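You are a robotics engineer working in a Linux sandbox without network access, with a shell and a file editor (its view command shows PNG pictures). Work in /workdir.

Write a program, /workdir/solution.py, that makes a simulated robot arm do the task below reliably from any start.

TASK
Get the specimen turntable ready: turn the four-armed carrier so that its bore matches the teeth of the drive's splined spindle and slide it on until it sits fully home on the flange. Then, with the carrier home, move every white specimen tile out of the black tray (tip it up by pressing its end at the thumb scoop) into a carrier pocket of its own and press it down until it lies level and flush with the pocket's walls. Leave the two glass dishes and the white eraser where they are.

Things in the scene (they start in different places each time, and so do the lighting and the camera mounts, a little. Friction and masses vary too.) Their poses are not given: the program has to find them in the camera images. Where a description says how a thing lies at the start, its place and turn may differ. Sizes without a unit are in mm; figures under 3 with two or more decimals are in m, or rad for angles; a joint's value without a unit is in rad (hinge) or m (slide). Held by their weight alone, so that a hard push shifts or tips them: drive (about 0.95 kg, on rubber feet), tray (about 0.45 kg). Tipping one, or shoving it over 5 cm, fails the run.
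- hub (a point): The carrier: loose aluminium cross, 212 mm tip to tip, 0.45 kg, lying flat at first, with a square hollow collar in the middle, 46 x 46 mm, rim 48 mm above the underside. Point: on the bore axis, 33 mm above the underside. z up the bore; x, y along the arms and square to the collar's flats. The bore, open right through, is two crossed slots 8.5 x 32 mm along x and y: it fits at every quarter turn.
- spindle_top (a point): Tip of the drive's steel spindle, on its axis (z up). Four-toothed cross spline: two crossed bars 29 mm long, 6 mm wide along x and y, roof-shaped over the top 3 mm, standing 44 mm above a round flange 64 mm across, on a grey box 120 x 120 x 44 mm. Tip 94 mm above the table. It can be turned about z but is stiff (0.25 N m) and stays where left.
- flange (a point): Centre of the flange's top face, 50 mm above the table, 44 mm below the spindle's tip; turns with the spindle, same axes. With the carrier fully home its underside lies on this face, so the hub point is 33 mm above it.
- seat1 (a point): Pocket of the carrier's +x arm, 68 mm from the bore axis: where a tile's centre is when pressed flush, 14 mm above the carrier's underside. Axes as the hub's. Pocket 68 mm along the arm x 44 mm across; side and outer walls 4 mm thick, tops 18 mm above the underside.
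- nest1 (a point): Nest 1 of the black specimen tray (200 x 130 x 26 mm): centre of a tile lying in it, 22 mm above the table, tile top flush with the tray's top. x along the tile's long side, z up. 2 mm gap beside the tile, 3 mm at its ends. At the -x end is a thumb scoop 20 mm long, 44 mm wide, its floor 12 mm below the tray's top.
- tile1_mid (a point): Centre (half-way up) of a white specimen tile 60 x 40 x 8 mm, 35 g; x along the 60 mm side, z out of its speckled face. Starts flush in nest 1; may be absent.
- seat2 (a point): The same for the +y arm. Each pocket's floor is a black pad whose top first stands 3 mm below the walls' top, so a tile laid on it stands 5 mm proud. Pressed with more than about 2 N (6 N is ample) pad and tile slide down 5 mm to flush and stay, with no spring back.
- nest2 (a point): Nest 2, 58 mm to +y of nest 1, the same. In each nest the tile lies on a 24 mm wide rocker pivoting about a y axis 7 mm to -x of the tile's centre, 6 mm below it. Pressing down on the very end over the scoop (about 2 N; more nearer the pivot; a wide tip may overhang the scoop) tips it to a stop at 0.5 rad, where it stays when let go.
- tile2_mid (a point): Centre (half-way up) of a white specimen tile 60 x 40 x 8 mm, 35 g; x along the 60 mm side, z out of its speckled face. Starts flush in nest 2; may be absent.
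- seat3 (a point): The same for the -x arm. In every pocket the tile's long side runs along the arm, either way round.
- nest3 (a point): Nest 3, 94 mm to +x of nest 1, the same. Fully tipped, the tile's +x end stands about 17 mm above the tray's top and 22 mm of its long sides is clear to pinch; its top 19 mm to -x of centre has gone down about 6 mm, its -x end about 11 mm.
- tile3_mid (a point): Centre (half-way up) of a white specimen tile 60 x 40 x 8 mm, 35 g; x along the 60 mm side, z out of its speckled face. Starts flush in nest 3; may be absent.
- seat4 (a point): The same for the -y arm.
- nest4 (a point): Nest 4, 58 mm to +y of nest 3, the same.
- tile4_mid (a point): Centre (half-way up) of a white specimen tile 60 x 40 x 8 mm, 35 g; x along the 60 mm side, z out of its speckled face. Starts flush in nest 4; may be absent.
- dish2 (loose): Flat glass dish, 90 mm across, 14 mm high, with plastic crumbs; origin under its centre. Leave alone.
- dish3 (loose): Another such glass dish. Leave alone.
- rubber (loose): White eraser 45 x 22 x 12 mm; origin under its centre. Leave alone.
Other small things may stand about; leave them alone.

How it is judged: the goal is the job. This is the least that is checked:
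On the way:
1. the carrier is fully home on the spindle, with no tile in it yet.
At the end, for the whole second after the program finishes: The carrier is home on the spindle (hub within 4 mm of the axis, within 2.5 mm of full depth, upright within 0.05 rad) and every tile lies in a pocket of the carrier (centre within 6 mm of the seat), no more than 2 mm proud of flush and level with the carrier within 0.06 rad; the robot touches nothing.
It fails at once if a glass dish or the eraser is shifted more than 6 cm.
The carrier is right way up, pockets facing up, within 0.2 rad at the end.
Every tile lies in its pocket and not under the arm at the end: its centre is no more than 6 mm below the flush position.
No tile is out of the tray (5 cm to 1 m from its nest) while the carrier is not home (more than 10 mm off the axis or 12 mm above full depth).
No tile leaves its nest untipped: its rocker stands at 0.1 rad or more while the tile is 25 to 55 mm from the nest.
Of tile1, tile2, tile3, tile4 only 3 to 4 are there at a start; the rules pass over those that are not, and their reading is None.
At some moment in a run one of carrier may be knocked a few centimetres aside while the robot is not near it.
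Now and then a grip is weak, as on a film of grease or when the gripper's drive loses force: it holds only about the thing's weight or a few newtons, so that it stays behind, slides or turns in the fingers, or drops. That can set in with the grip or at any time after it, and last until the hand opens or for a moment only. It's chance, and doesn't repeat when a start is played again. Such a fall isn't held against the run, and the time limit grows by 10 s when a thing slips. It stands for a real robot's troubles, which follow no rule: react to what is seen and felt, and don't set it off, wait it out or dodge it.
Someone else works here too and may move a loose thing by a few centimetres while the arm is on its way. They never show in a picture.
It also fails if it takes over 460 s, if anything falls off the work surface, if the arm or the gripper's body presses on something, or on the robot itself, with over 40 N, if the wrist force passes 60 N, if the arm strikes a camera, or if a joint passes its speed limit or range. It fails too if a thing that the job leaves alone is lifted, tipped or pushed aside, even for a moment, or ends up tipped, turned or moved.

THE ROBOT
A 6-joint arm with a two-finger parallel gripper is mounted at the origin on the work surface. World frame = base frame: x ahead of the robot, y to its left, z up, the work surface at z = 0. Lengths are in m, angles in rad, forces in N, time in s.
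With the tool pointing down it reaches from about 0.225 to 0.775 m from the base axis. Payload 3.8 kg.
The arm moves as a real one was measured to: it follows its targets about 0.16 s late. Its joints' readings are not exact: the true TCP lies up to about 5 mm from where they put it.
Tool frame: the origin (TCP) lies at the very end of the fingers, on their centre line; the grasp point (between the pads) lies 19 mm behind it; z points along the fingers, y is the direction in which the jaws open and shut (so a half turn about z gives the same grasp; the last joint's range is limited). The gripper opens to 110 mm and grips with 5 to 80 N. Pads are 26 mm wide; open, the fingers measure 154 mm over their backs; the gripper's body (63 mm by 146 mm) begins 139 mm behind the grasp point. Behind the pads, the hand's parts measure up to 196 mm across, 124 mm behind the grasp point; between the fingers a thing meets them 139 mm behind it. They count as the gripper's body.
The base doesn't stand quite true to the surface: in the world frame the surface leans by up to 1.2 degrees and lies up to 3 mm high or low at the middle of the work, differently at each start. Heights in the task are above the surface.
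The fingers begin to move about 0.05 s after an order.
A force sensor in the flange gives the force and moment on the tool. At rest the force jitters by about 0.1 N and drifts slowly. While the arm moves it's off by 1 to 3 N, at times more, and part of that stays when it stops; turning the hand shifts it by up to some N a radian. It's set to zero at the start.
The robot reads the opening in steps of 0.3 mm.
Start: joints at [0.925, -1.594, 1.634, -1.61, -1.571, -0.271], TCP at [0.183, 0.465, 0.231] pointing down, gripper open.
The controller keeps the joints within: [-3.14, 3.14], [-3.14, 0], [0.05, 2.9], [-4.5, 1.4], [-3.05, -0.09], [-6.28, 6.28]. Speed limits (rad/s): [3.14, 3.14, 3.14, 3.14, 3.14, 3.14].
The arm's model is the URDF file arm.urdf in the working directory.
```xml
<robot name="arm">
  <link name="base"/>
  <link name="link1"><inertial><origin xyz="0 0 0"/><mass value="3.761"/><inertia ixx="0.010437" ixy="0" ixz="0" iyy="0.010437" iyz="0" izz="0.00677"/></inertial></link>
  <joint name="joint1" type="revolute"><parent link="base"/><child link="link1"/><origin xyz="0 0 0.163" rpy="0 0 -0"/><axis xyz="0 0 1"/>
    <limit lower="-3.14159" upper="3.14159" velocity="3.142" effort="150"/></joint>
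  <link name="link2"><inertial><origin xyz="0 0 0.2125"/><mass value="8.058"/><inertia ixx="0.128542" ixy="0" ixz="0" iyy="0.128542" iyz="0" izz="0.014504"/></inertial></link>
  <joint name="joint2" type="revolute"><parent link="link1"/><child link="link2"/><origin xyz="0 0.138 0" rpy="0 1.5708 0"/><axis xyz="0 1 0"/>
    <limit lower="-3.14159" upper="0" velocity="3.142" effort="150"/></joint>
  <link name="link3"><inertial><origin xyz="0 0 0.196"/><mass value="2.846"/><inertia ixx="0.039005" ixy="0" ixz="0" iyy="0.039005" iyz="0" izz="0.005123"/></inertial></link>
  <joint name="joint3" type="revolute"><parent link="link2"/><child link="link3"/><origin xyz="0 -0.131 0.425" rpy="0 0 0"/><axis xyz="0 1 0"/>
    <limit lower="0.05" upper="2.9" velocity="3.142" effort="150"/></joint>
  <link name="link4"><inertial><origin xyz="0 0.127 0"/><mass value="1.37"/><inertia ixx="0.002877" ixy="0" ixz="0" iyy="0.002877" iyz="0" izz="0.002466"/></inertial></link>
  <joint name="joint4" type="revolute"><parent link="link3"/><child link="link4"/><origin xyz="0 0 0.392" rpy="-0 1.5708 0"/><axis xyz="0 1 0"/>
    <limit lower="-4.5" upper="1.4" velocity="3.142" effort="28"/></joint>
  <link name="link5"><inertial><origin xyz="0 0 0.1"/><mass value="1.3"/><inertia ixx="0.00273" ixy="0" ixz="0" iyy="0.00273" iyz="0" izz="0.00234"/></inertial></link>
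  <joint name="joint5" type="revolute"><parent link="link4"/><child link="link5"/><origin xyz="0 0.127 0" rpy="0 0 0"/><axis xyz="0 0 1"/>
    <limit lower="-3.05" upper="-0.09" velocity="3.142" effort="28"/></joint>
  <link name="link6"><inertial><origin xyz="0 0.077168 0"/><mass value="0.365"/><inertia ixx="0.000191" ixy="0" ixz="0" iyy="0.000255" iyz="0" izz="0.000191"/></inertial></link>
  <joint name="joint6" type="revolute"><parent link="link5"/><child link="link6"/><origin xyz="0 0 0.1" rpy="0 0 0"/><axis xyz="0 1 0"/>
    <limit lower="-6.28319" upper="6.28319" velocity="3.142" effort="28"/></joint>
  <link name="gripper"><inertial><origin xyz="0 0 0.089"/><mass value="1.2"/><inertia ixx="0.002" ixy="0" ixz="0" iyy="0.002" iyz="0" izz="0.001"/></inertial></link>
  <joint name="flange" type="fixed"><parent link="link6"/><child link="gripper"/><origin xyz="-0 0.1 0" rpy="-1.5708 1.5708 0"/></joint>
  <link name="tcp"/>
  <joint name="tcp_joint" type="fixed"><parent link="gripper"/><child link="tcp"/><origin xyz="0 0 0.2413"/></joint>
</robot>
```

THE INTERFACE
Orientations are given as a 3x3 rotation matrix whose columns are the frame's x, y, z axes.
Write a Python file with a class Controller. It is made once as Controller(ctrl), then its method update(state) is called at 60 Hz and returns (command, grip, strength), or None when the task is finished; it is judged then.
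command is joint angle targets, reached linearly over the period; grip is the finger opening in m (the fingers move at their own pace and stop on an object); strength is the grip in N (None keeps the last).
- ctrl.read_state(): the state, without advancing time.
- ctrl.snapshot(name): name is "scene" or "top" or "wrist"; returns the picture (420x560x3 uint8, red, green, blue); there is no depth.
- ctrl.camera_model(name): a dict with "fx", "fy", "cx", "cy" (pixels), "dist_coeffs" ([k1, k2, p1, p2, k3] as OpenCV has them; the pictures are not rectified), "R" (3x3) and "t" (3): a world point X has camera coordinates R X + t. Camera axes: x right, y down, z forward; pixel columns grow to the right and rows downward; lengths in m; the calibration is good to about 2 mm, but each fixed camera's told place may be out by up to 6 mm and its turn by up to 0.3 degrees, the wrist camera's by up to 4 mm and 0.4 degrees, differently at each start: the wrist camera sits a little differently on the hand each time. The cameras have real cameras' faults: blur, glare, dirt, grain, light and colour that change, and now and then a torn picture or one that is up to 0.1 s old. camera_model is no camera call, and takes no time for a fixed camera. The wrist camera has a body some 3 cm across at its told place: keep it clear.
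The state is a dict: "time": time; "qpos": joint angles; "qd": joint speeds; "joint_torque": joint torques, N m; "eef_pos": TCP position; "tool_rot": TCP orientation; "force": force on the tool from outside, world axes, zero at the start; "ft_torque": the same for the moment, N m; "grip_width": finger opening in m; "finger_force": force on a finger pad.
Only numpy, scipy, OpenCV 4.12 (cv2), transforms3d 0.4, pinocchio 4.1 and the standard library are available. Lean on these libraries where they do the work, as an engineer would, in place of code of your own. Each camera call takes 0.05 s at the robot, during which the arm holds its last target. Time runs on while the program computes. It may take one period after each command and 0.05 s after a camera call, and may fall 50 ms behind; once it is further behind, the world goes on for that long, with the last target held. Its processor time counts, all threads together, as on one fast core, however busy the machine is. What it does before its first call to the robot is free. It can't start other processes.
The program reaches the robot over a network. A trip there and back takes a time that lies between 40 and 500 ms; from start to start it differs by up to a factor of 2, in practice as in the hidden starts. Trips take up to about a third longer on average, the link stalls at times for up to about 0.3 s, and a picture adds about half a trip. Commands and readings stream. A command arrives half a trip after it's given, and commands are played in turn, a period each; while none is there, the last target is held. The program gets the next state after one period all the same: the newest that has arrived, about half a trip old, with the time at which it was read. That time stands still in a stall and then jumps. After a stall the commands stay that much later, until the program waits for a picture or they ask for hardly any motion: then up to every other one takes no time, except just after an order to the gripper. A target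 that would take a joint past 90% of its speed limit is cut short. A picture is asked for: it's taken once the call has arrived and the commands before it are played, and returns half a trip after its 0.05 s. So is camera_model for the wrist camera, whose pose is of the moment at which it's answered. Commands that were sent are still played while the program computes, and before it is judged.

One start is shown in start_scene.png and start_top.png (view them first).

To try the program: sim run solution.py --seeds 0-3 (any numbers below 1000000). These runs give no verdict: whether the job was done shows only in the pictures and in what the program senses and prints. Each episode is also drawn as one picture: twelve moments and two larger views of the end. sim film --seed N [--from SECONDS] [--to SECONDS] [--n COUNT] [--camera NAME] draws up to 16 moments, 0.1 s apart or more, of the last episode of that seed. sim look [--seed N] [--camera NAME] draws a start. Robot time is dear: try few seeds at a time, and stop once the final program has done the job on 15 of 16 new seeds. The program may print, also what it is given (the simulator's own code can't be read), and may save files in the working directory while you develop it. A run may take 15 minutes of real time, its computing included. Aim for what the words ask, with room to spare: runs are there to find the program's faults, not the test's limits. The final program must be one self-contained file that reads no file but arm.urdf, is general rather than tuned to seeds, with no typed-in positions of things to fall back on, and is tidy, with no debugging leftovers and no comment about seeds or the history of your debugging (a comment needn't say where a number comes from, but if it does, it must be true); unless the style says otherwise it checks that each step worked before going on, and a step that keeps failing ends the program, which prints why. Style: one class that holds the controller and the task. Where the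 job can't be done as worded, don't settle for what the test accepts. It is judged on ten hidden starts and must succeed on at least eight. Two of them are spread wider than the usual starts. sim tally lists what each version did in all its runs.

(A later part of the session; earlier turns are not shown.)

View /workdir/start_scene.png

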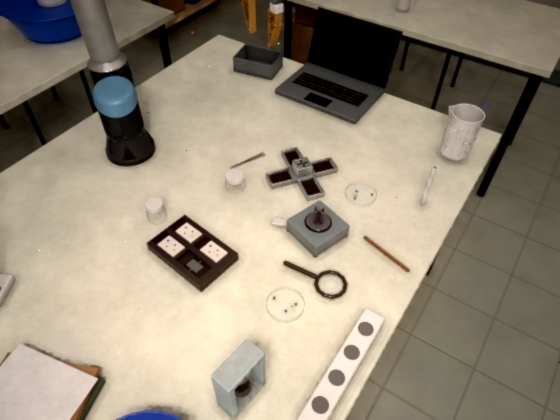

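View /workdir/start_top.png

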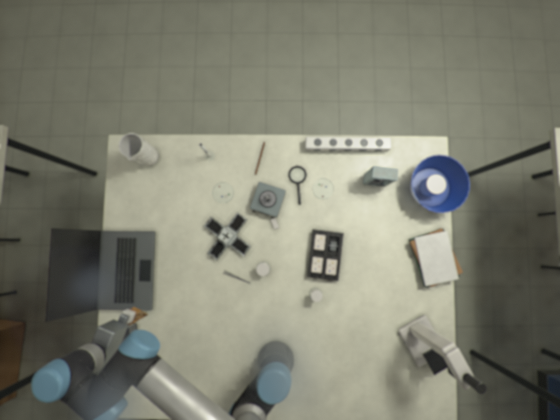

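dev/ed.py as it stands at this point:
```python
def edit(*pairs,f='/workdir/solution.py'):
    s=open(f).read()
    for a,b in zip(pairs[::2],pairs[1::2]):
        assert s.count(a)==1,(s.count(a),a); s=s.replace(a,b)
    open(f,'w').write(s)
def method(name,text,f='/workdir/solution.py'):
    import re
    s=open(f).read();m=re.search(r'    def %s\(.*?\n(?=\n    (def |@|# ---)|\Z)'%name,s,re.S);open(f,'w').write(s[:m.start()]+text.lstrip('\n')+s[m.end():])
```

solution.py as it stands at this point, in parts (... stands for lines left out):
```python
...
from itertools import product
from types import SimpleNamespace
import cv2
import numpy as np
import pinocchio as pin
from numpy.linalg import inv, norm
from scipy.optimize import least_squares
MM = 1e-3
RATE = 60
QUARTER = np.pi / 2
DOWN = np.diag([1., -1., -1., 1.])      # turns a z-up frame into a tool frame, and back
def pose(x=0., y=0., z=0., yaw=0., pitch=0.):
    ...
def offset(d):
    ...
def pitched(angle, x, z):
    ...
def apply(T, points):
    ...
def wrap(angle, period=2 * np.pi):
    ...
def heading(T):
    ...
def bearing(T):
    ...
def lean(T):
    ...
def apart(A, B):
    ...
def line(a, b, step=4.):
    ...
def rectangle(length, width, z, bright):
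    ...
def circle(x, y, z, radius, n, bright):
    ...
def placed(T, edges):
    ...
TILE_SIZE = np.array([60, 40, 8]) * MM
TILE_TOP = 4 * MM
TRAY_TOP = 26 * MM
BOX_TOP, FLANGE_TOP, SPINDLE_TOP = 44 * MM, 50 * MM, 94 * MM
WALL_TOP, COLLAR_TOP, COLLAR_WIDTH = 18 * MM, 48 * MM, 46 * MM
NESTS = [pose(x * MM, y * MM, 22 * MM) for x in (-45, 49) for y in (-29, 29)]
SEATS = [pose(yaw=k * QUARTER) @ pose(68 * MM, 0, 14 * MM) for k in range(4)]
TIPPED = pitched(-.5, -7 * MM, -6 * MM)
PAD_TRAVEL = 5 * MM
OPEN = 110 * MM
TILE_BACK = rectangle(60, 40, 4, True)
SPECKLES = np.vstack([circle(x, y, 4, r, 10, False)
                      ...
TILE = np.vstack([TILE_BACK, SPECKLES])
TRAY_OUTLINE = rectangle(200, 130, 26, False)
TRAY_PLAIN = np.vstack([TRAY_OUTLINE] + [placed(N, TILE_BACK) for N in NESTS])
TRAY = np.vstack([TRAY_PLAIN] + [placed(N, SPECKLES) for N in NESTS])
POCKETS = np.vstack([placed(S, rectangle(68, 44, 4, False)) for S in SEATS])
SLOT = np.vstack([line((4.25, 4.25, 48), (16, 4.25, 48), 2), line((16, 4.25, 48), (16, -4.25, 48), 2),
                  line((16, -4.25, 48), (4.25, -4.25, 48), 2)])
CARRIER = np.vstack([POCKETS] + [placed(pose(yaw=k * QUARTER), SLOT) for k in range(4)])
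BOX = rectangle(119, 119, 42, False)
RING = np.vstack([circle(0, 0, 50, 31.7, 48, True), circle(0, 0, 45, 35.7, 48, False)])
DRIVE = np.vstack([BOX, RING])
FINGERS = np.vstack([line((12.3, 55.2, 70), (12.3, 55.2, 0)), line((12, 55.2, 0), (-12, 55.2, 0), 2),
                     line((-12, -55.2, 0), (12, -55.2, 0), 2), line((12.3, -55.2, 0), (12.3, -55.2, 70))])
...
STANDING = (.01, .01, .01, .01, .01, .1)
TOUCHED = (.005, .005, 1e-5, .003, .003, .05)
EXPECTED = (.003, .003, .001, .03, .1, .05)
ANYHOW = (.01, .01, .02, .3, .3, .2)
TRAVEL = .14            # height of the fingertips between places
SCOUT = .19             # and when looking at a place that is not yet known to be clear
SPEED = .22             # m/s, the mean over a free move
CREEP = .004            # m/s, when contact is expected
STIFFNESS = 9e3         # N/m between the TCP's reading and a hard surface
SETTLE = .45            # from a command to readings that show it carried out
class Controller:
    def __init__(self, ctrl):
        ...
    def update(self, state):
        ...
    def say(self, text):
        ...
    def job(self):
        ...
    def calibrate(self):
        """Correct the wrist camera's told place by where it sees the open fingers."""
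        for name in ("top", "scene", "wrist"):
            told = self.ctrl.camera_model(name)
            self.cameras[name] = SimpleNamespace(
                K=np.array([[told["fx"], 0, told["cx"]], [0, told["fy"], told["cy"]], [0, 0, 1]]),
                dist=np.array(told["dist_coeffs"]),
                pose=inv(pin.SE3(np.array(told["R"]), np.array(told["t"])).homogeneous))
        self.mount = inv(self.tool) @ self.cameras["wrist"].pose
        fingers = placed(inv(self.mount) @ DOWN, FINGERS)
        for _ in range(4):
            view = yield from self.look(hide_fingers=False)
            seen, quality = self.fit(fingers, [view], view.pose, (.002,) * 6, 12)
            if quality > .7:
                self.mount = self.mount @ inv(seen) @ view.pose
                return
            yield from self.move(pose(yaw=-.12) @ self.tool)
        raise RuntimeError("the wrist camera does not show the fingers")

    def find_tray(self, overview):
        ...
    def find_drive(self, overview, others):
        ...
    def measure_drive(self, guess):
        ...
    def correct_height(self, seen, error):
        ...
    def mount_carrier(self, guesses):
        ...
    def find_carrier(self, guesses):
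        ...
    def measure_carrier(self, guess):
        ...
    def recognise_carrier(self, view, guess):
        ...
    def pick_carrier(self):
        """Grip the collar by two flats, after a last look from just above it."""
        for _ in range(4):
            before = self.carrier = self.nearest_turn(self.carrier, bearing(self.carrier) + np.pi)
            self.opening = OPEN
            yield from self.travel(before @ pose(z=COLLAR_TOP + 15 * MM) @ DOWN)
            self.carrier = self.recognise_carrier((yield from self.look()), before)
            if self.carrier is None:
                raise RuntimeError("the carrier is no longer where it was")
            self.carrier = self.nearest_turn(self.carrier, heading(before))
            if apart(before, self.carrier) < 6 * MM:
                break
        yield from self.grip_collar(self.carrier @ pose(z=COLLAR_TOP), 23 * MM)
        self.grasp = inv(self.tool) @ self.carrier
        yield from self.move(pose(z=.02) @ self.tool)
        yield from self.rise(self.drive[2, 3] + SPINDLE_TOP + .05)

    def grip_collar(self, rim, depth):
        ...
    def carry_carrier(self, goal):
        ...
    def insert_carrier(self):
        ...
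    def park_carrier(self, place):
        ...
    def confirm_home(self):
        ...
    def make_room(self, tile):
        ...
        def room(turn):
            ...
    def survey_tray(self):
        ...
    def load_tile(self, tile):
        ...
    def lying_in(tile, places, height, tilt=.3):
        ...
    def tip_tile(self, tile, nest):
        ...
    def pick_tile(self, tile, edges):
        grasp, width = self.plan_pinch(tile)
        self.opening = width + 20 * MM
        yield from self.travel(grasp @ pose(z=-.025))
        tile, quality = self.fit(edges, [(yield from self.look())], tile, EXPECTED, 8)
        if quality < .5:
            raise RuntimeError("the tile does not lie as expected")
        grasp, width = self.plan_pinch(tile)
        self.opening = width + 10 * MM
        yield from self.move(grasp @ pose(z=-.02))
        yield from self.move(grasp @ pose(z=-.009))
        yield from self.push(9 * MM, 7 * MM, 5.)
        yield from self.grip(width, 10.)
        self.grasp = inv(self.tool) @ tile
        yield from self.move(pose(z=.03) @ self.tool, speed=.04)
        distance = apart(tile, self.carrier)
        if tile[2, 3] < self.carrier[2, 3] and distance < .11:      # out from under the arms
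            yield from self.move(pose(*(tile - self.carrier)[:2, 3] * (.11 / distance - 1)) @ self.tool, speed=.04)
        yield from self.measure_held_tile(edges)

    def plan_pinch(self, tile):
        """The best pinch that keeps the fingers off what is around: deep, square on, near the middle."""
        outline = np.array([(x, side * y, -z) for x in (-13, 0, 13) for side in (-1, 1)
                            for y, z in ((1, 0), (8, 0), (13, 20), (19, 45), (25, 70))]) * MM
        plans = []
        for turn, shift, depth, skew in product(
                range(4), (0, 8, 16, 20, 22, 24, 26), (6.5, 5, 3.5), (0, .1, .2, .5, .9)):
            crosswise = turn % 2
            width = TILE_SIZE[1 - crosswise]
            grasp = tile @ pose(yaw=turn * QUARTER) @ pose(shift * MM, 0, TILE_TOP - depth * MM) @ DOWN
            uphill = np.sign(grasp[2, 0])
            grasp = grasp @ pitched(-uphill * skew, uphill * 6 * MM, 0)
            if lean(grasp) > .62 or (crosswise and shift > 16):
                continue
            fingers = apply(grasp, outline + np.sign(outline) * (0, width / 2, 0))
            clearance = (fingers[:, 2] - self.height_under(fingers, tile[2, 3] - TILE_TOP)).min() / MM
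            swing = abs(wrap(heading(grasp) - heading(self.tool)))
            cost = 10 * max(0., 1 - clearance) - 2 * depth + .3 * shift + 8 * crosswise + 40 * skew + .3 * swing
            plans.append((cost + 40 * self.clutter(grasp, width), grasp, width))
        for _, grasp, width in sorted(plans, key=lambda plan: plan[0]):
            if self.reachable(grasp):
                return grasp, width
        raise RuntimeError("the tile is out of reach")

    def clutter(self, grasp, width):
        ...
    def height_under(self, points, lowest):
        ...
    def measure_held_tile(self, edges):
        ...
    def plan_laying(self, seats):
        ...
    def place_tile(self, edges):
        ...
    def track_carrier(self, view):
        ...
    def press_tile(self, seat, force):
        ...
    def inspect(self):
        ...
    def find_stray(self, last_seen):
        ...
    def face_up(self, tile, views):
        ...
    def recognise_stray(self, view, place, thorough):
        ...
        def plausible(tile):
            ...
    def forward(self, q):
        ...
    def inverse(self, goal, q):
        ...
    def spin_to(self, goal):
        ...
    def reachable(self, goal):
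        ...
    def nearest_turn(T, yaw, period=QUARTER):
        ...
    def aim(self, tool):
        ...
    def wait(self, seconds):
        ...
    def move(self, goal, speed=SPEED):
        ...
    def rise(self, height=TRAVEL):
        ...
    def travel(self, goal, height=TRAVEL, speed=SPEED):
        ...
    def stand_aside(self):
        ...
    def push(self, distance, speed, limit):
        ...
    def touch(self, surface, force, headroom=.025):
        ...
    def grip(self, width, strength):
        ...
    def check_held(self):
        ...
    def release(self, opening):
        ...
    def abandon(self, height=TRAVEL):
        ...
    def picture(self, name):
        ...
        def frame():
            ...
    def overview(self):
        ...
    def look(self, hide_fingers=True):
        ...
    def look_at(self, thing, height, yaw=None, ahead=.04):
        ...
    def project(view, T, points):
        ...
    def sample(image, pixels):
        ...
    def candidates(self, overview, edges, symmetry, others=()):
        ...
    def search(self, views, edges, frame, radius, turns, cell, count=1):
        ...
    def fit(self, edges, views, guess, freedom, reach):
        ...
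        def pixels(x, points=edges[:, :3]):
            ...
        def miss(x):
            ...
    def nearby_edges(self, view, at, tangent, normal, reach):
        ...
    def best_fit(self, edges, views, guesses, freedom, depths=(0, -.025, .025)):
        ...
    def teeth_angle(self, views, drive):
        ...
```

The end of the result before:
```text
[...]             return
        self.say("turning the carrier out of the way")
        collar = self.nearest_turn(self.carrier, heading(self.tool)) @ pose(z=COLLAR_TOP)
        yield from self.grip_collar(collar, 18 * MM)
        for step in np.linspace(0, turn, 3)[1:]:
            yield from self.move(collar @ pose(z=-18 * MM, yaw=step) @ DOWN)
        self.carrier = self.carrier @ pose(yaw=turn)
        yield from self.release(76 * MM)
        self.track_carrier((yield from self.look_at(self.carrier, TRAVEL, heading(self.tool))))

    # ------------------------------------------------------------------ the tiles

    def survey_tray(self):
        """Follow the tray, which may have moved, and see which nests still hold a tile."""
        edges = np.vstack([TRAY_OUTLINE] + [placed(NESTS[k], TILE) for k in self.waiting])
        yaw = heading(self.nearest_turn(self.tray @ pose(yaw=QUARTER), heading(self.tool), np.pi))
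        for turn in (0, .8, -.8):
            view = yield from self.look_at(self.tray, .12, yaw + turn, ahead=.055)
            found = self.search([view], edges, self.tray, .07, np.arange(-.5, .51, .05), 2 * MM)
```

```bash
cd /workdir/dev; python3 - <<'E'
from ed import *
edit('''np.array([(x, side * y, -z) for x in (-13, 0, 13) for side in (-1, 1)
                            for y, z in ((1, 0), (8, 0), (13, 20), (19, 45), (25, 70))]) * MM''',
'''np.array([(u * x, side * y, -z) for u in np.linspace(-1, 1, 7) for side in (-1, 1) for x, y, z
                            in ((13, 1, 0), (13, 8, 0), (14, 14, 16), (16, 19, 35), (17, 25, 55), (17, 30, 80))]) * MM''',
'''            swing = abs(wrap(heading(grasp)''','''            if clearance < -10:
                continue
            swing = abs(wrap(heading(grasp)''',
'"the tile is out of reach"','"the fingers cannot get at the tile"',
'''        yield from self.move(grasp @ pose(z=-.009))
        yield from self.push(9 * MM, 7 * MM, 5.)
''','''        stop = yield from self.push(.02, 8 * MM, 5.)
        if stop is not None and stop > grasp[2, 3] + 4 * MM:
            raise RuntimeError("the fingers met something beside the tile")
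''',
'''        for _ in range(4):
            view = yield from self.look(hide''','''        for needed in (.75, .7, .6, .4):
            view = yield from self.look(hide''','''            if quality > .7:
                self.mount''','''            if quality > needed:
                self.mount''')
E
cd ..; cat > dev/fin.sh <<'E'
cd /workdir; sim run solution.py --seeds $1 > log.txt; cat log.txt >> final_log.txt; grep -v -E "drawn|printed:" log.txt | sed 's/(forces smoothed.*limit)//'; sim tally | tail -1
python3 -c "
import cv2,numpy as np,re
I=[]
for s,p in re.findall(r'seed (\d+) drawn, picture: (\S+)',open('log.txt').read()):
    i=cv2.resize(cv2.imread(p)[675:,:600],None,fx=.75,fy=.75);cv2.putText(i,s,(5,45),0,.8,(0,0,255),2);I.append(i)
cv2.imwrite('m.jpg',np.vstack([np.hstack(I[i:i+4]) for i in range(0,len(I),4)]))"
E
time bash dev/fin.sh 100-107
```

View /workdir/m.jpg

```text
seed 100: ran (234.37 s, 5.15 s of it while the program computed)
  peaks : {'wrist_N': 18.77, 'joint_speed': 0.65}; upsets: ['carrier knocked at 20.6 s']
     100.4 s  carrier home, -0.6 mm from full depth by touch
     140.7 s  tile in pocket 4, -1.7 mm from flush by touch
     179.7 s  tile in pocket 3, -0.7 mm from flush by touch
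     221.7 s  tile in pocket 1, -0.5 mm from flush by touch
     232.7 s  done: carrier home, 3 tiles flush
seed 101: ran (237.5 s, 4.22 s of it while the program computed)
  peaks : {'wrist_N': 20.67, 'joint_speed': 0.73}; upsets: ['carrier knocked at 34.5 s']
      71.6 s  carrier home, -0.4 mm from full depth by touch
     111.9 s  tile in pocket 3, -1.2 mm from flush by touch
     152.6 s  tile in pocket 4, -0.9 mm from flush by touch
     190.7 s  tile in pocket 2, -0.3 mm from flush by touch
     230.4 s  tile in pocket 1, +0.0 mm from flush by touch
     235.9 s  done: carrier home, 4 tiles flush
seed 102: ran (238.22 s, 4.28 s of it while the program computed)
  peaks : {'wrist_N': 19.23, 'joint_speed': 0.65}; upsets: ['carrier was moved 26 mm at 25.9 s', 'carrier knocked at 74.2 s']
      72.4 s  carrier home, -0.6 mm from full depth by touch
     111.7 s  tile in pocket 4, -0.1 mm from flush by touch
     151.2 s  tile in pocket 1, -1.0 mm from flush by touch
     190.3 s  tile in pocket 3, -1.0 mm from flush by touch
     231.3 s  tile in pocket 2, +0.1 mm from flush by touch
     236.7 s  done: carrier home, 4 tiles flush
seed 103: ran (200.82 s, 4.38 s of it while the program computed)
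  peaks : {'wrist_N': 21.17, 'joint_speed': 0.66}; upsets: ['carrier was moved 18 mm at 5.7 s', 'carrier knocked at 72.8 s']
      70.8 s  carrier home, -1.0 mm from full depth by touch
      92.0 s  the grip feels weak
      93.1 s  the grip feels weak
     112.9 s  tile in pocket 3, -3.5 mm from flush by touch
     152.1 s  tile in pocket 4, -1.6 mm from flush by touch
     190.4 s  tile in pocket 2, -1.1 mm from flush by touch
     199.3 s  done: carrier home, 3 tiles flush
seed 104: ran (241.88 s, 4.48 s of it while the program computed)
  peaks : {'wrist_N': 17.77, 'joint_speed': 0.69}; upsets: ['carrier knocked at 31.8 s']
      71.4 s  carrier home, -0.5 mm from full depth by touch
     111.1 s  tile in pocket 3, -1.1 mm from flush by touch
     153.4 s  tile in pocket 4, -0.7 mm from flush by touch
     193.8 s  tile in pocket 2, -0.9 mm from flush by touch
     234.8 s  tile in pocket 1, -1.0 mm from flush by touch
     240.3 s  done: carrier home, 4 tiles flush
seed 105: ran (210.89 s, 4.26 s of it while the program computed)
  peaks : {'wrist_N': 21.68, 'joint_speed': 0.69}; upsets: ['carrier was moved 29 mm at 35.0 s', 'carrier knocked at 74.6 s']
      72.9 s  carrier home, -0.2 mm from full depth by touch
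     114.6 s  tile in pocket 4, -1.7 mm from flush by touch
     158.1 s  tile in pocket 1, -0.2 mm from flush by touch
     199.0 s  tile in pocket 3, -0.5 mm from flush by touch
     209.3 s  done: carrier home, 3 tiles flush
seed 106: ran (239.81 s, 4.42 s of it while the program computed)
  peaks : {'wrist_N': 18.72, 'joint_speed': 0.66}; upsets: ['carrier knocked at 74.5 s']
      72.7 s  carrier home, -0.6 mm from full depth by touch
     115.2 s  tile in pocket 1, -1.6 mm from flush by touch
     153.6 s  tile in pocket 4, -0.0 mm from flush by touch
     194.8 s  tile in pocket 2, -0.2 mm from flush by touch
     232.9 s  tile in pocket 3, +0.7 mm from flush by touch
     238.2 s  done: carrier home, 4 tiles flush
seed 107: ran (246.37 s, 4.23 s of it while the program computed)
  peaks : {'wrist_N': 26.55, 'joint_speed': 0.73}; upsets: ['carrier knocked at 20.1 s']
      75.2 s  carrier home, -0.2 mm from full depth by touch
     115.2 s  tile in pocket 4, -0.2 mm from flush by touch
     156.6 s  tile in pocket 3, -1.2 mm from flush by touch
     197.9 s  tile in pocket 1, -0.3 mm from flush by touch
     238.5 s  tile in pocket 2, +0.0 mm from flush by touch
     244.7 s  done: carrier home, 4 tiles flush
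8 run
version 11, solution.py as it stands: 8 runs, on seeds 100-107; peak wrist force 27 N, highest fall 1 mm, largest shift of a thing to be left alone 7 mm

real	7m34.792s
user	0m0.630s
sys	0m0.054s
```

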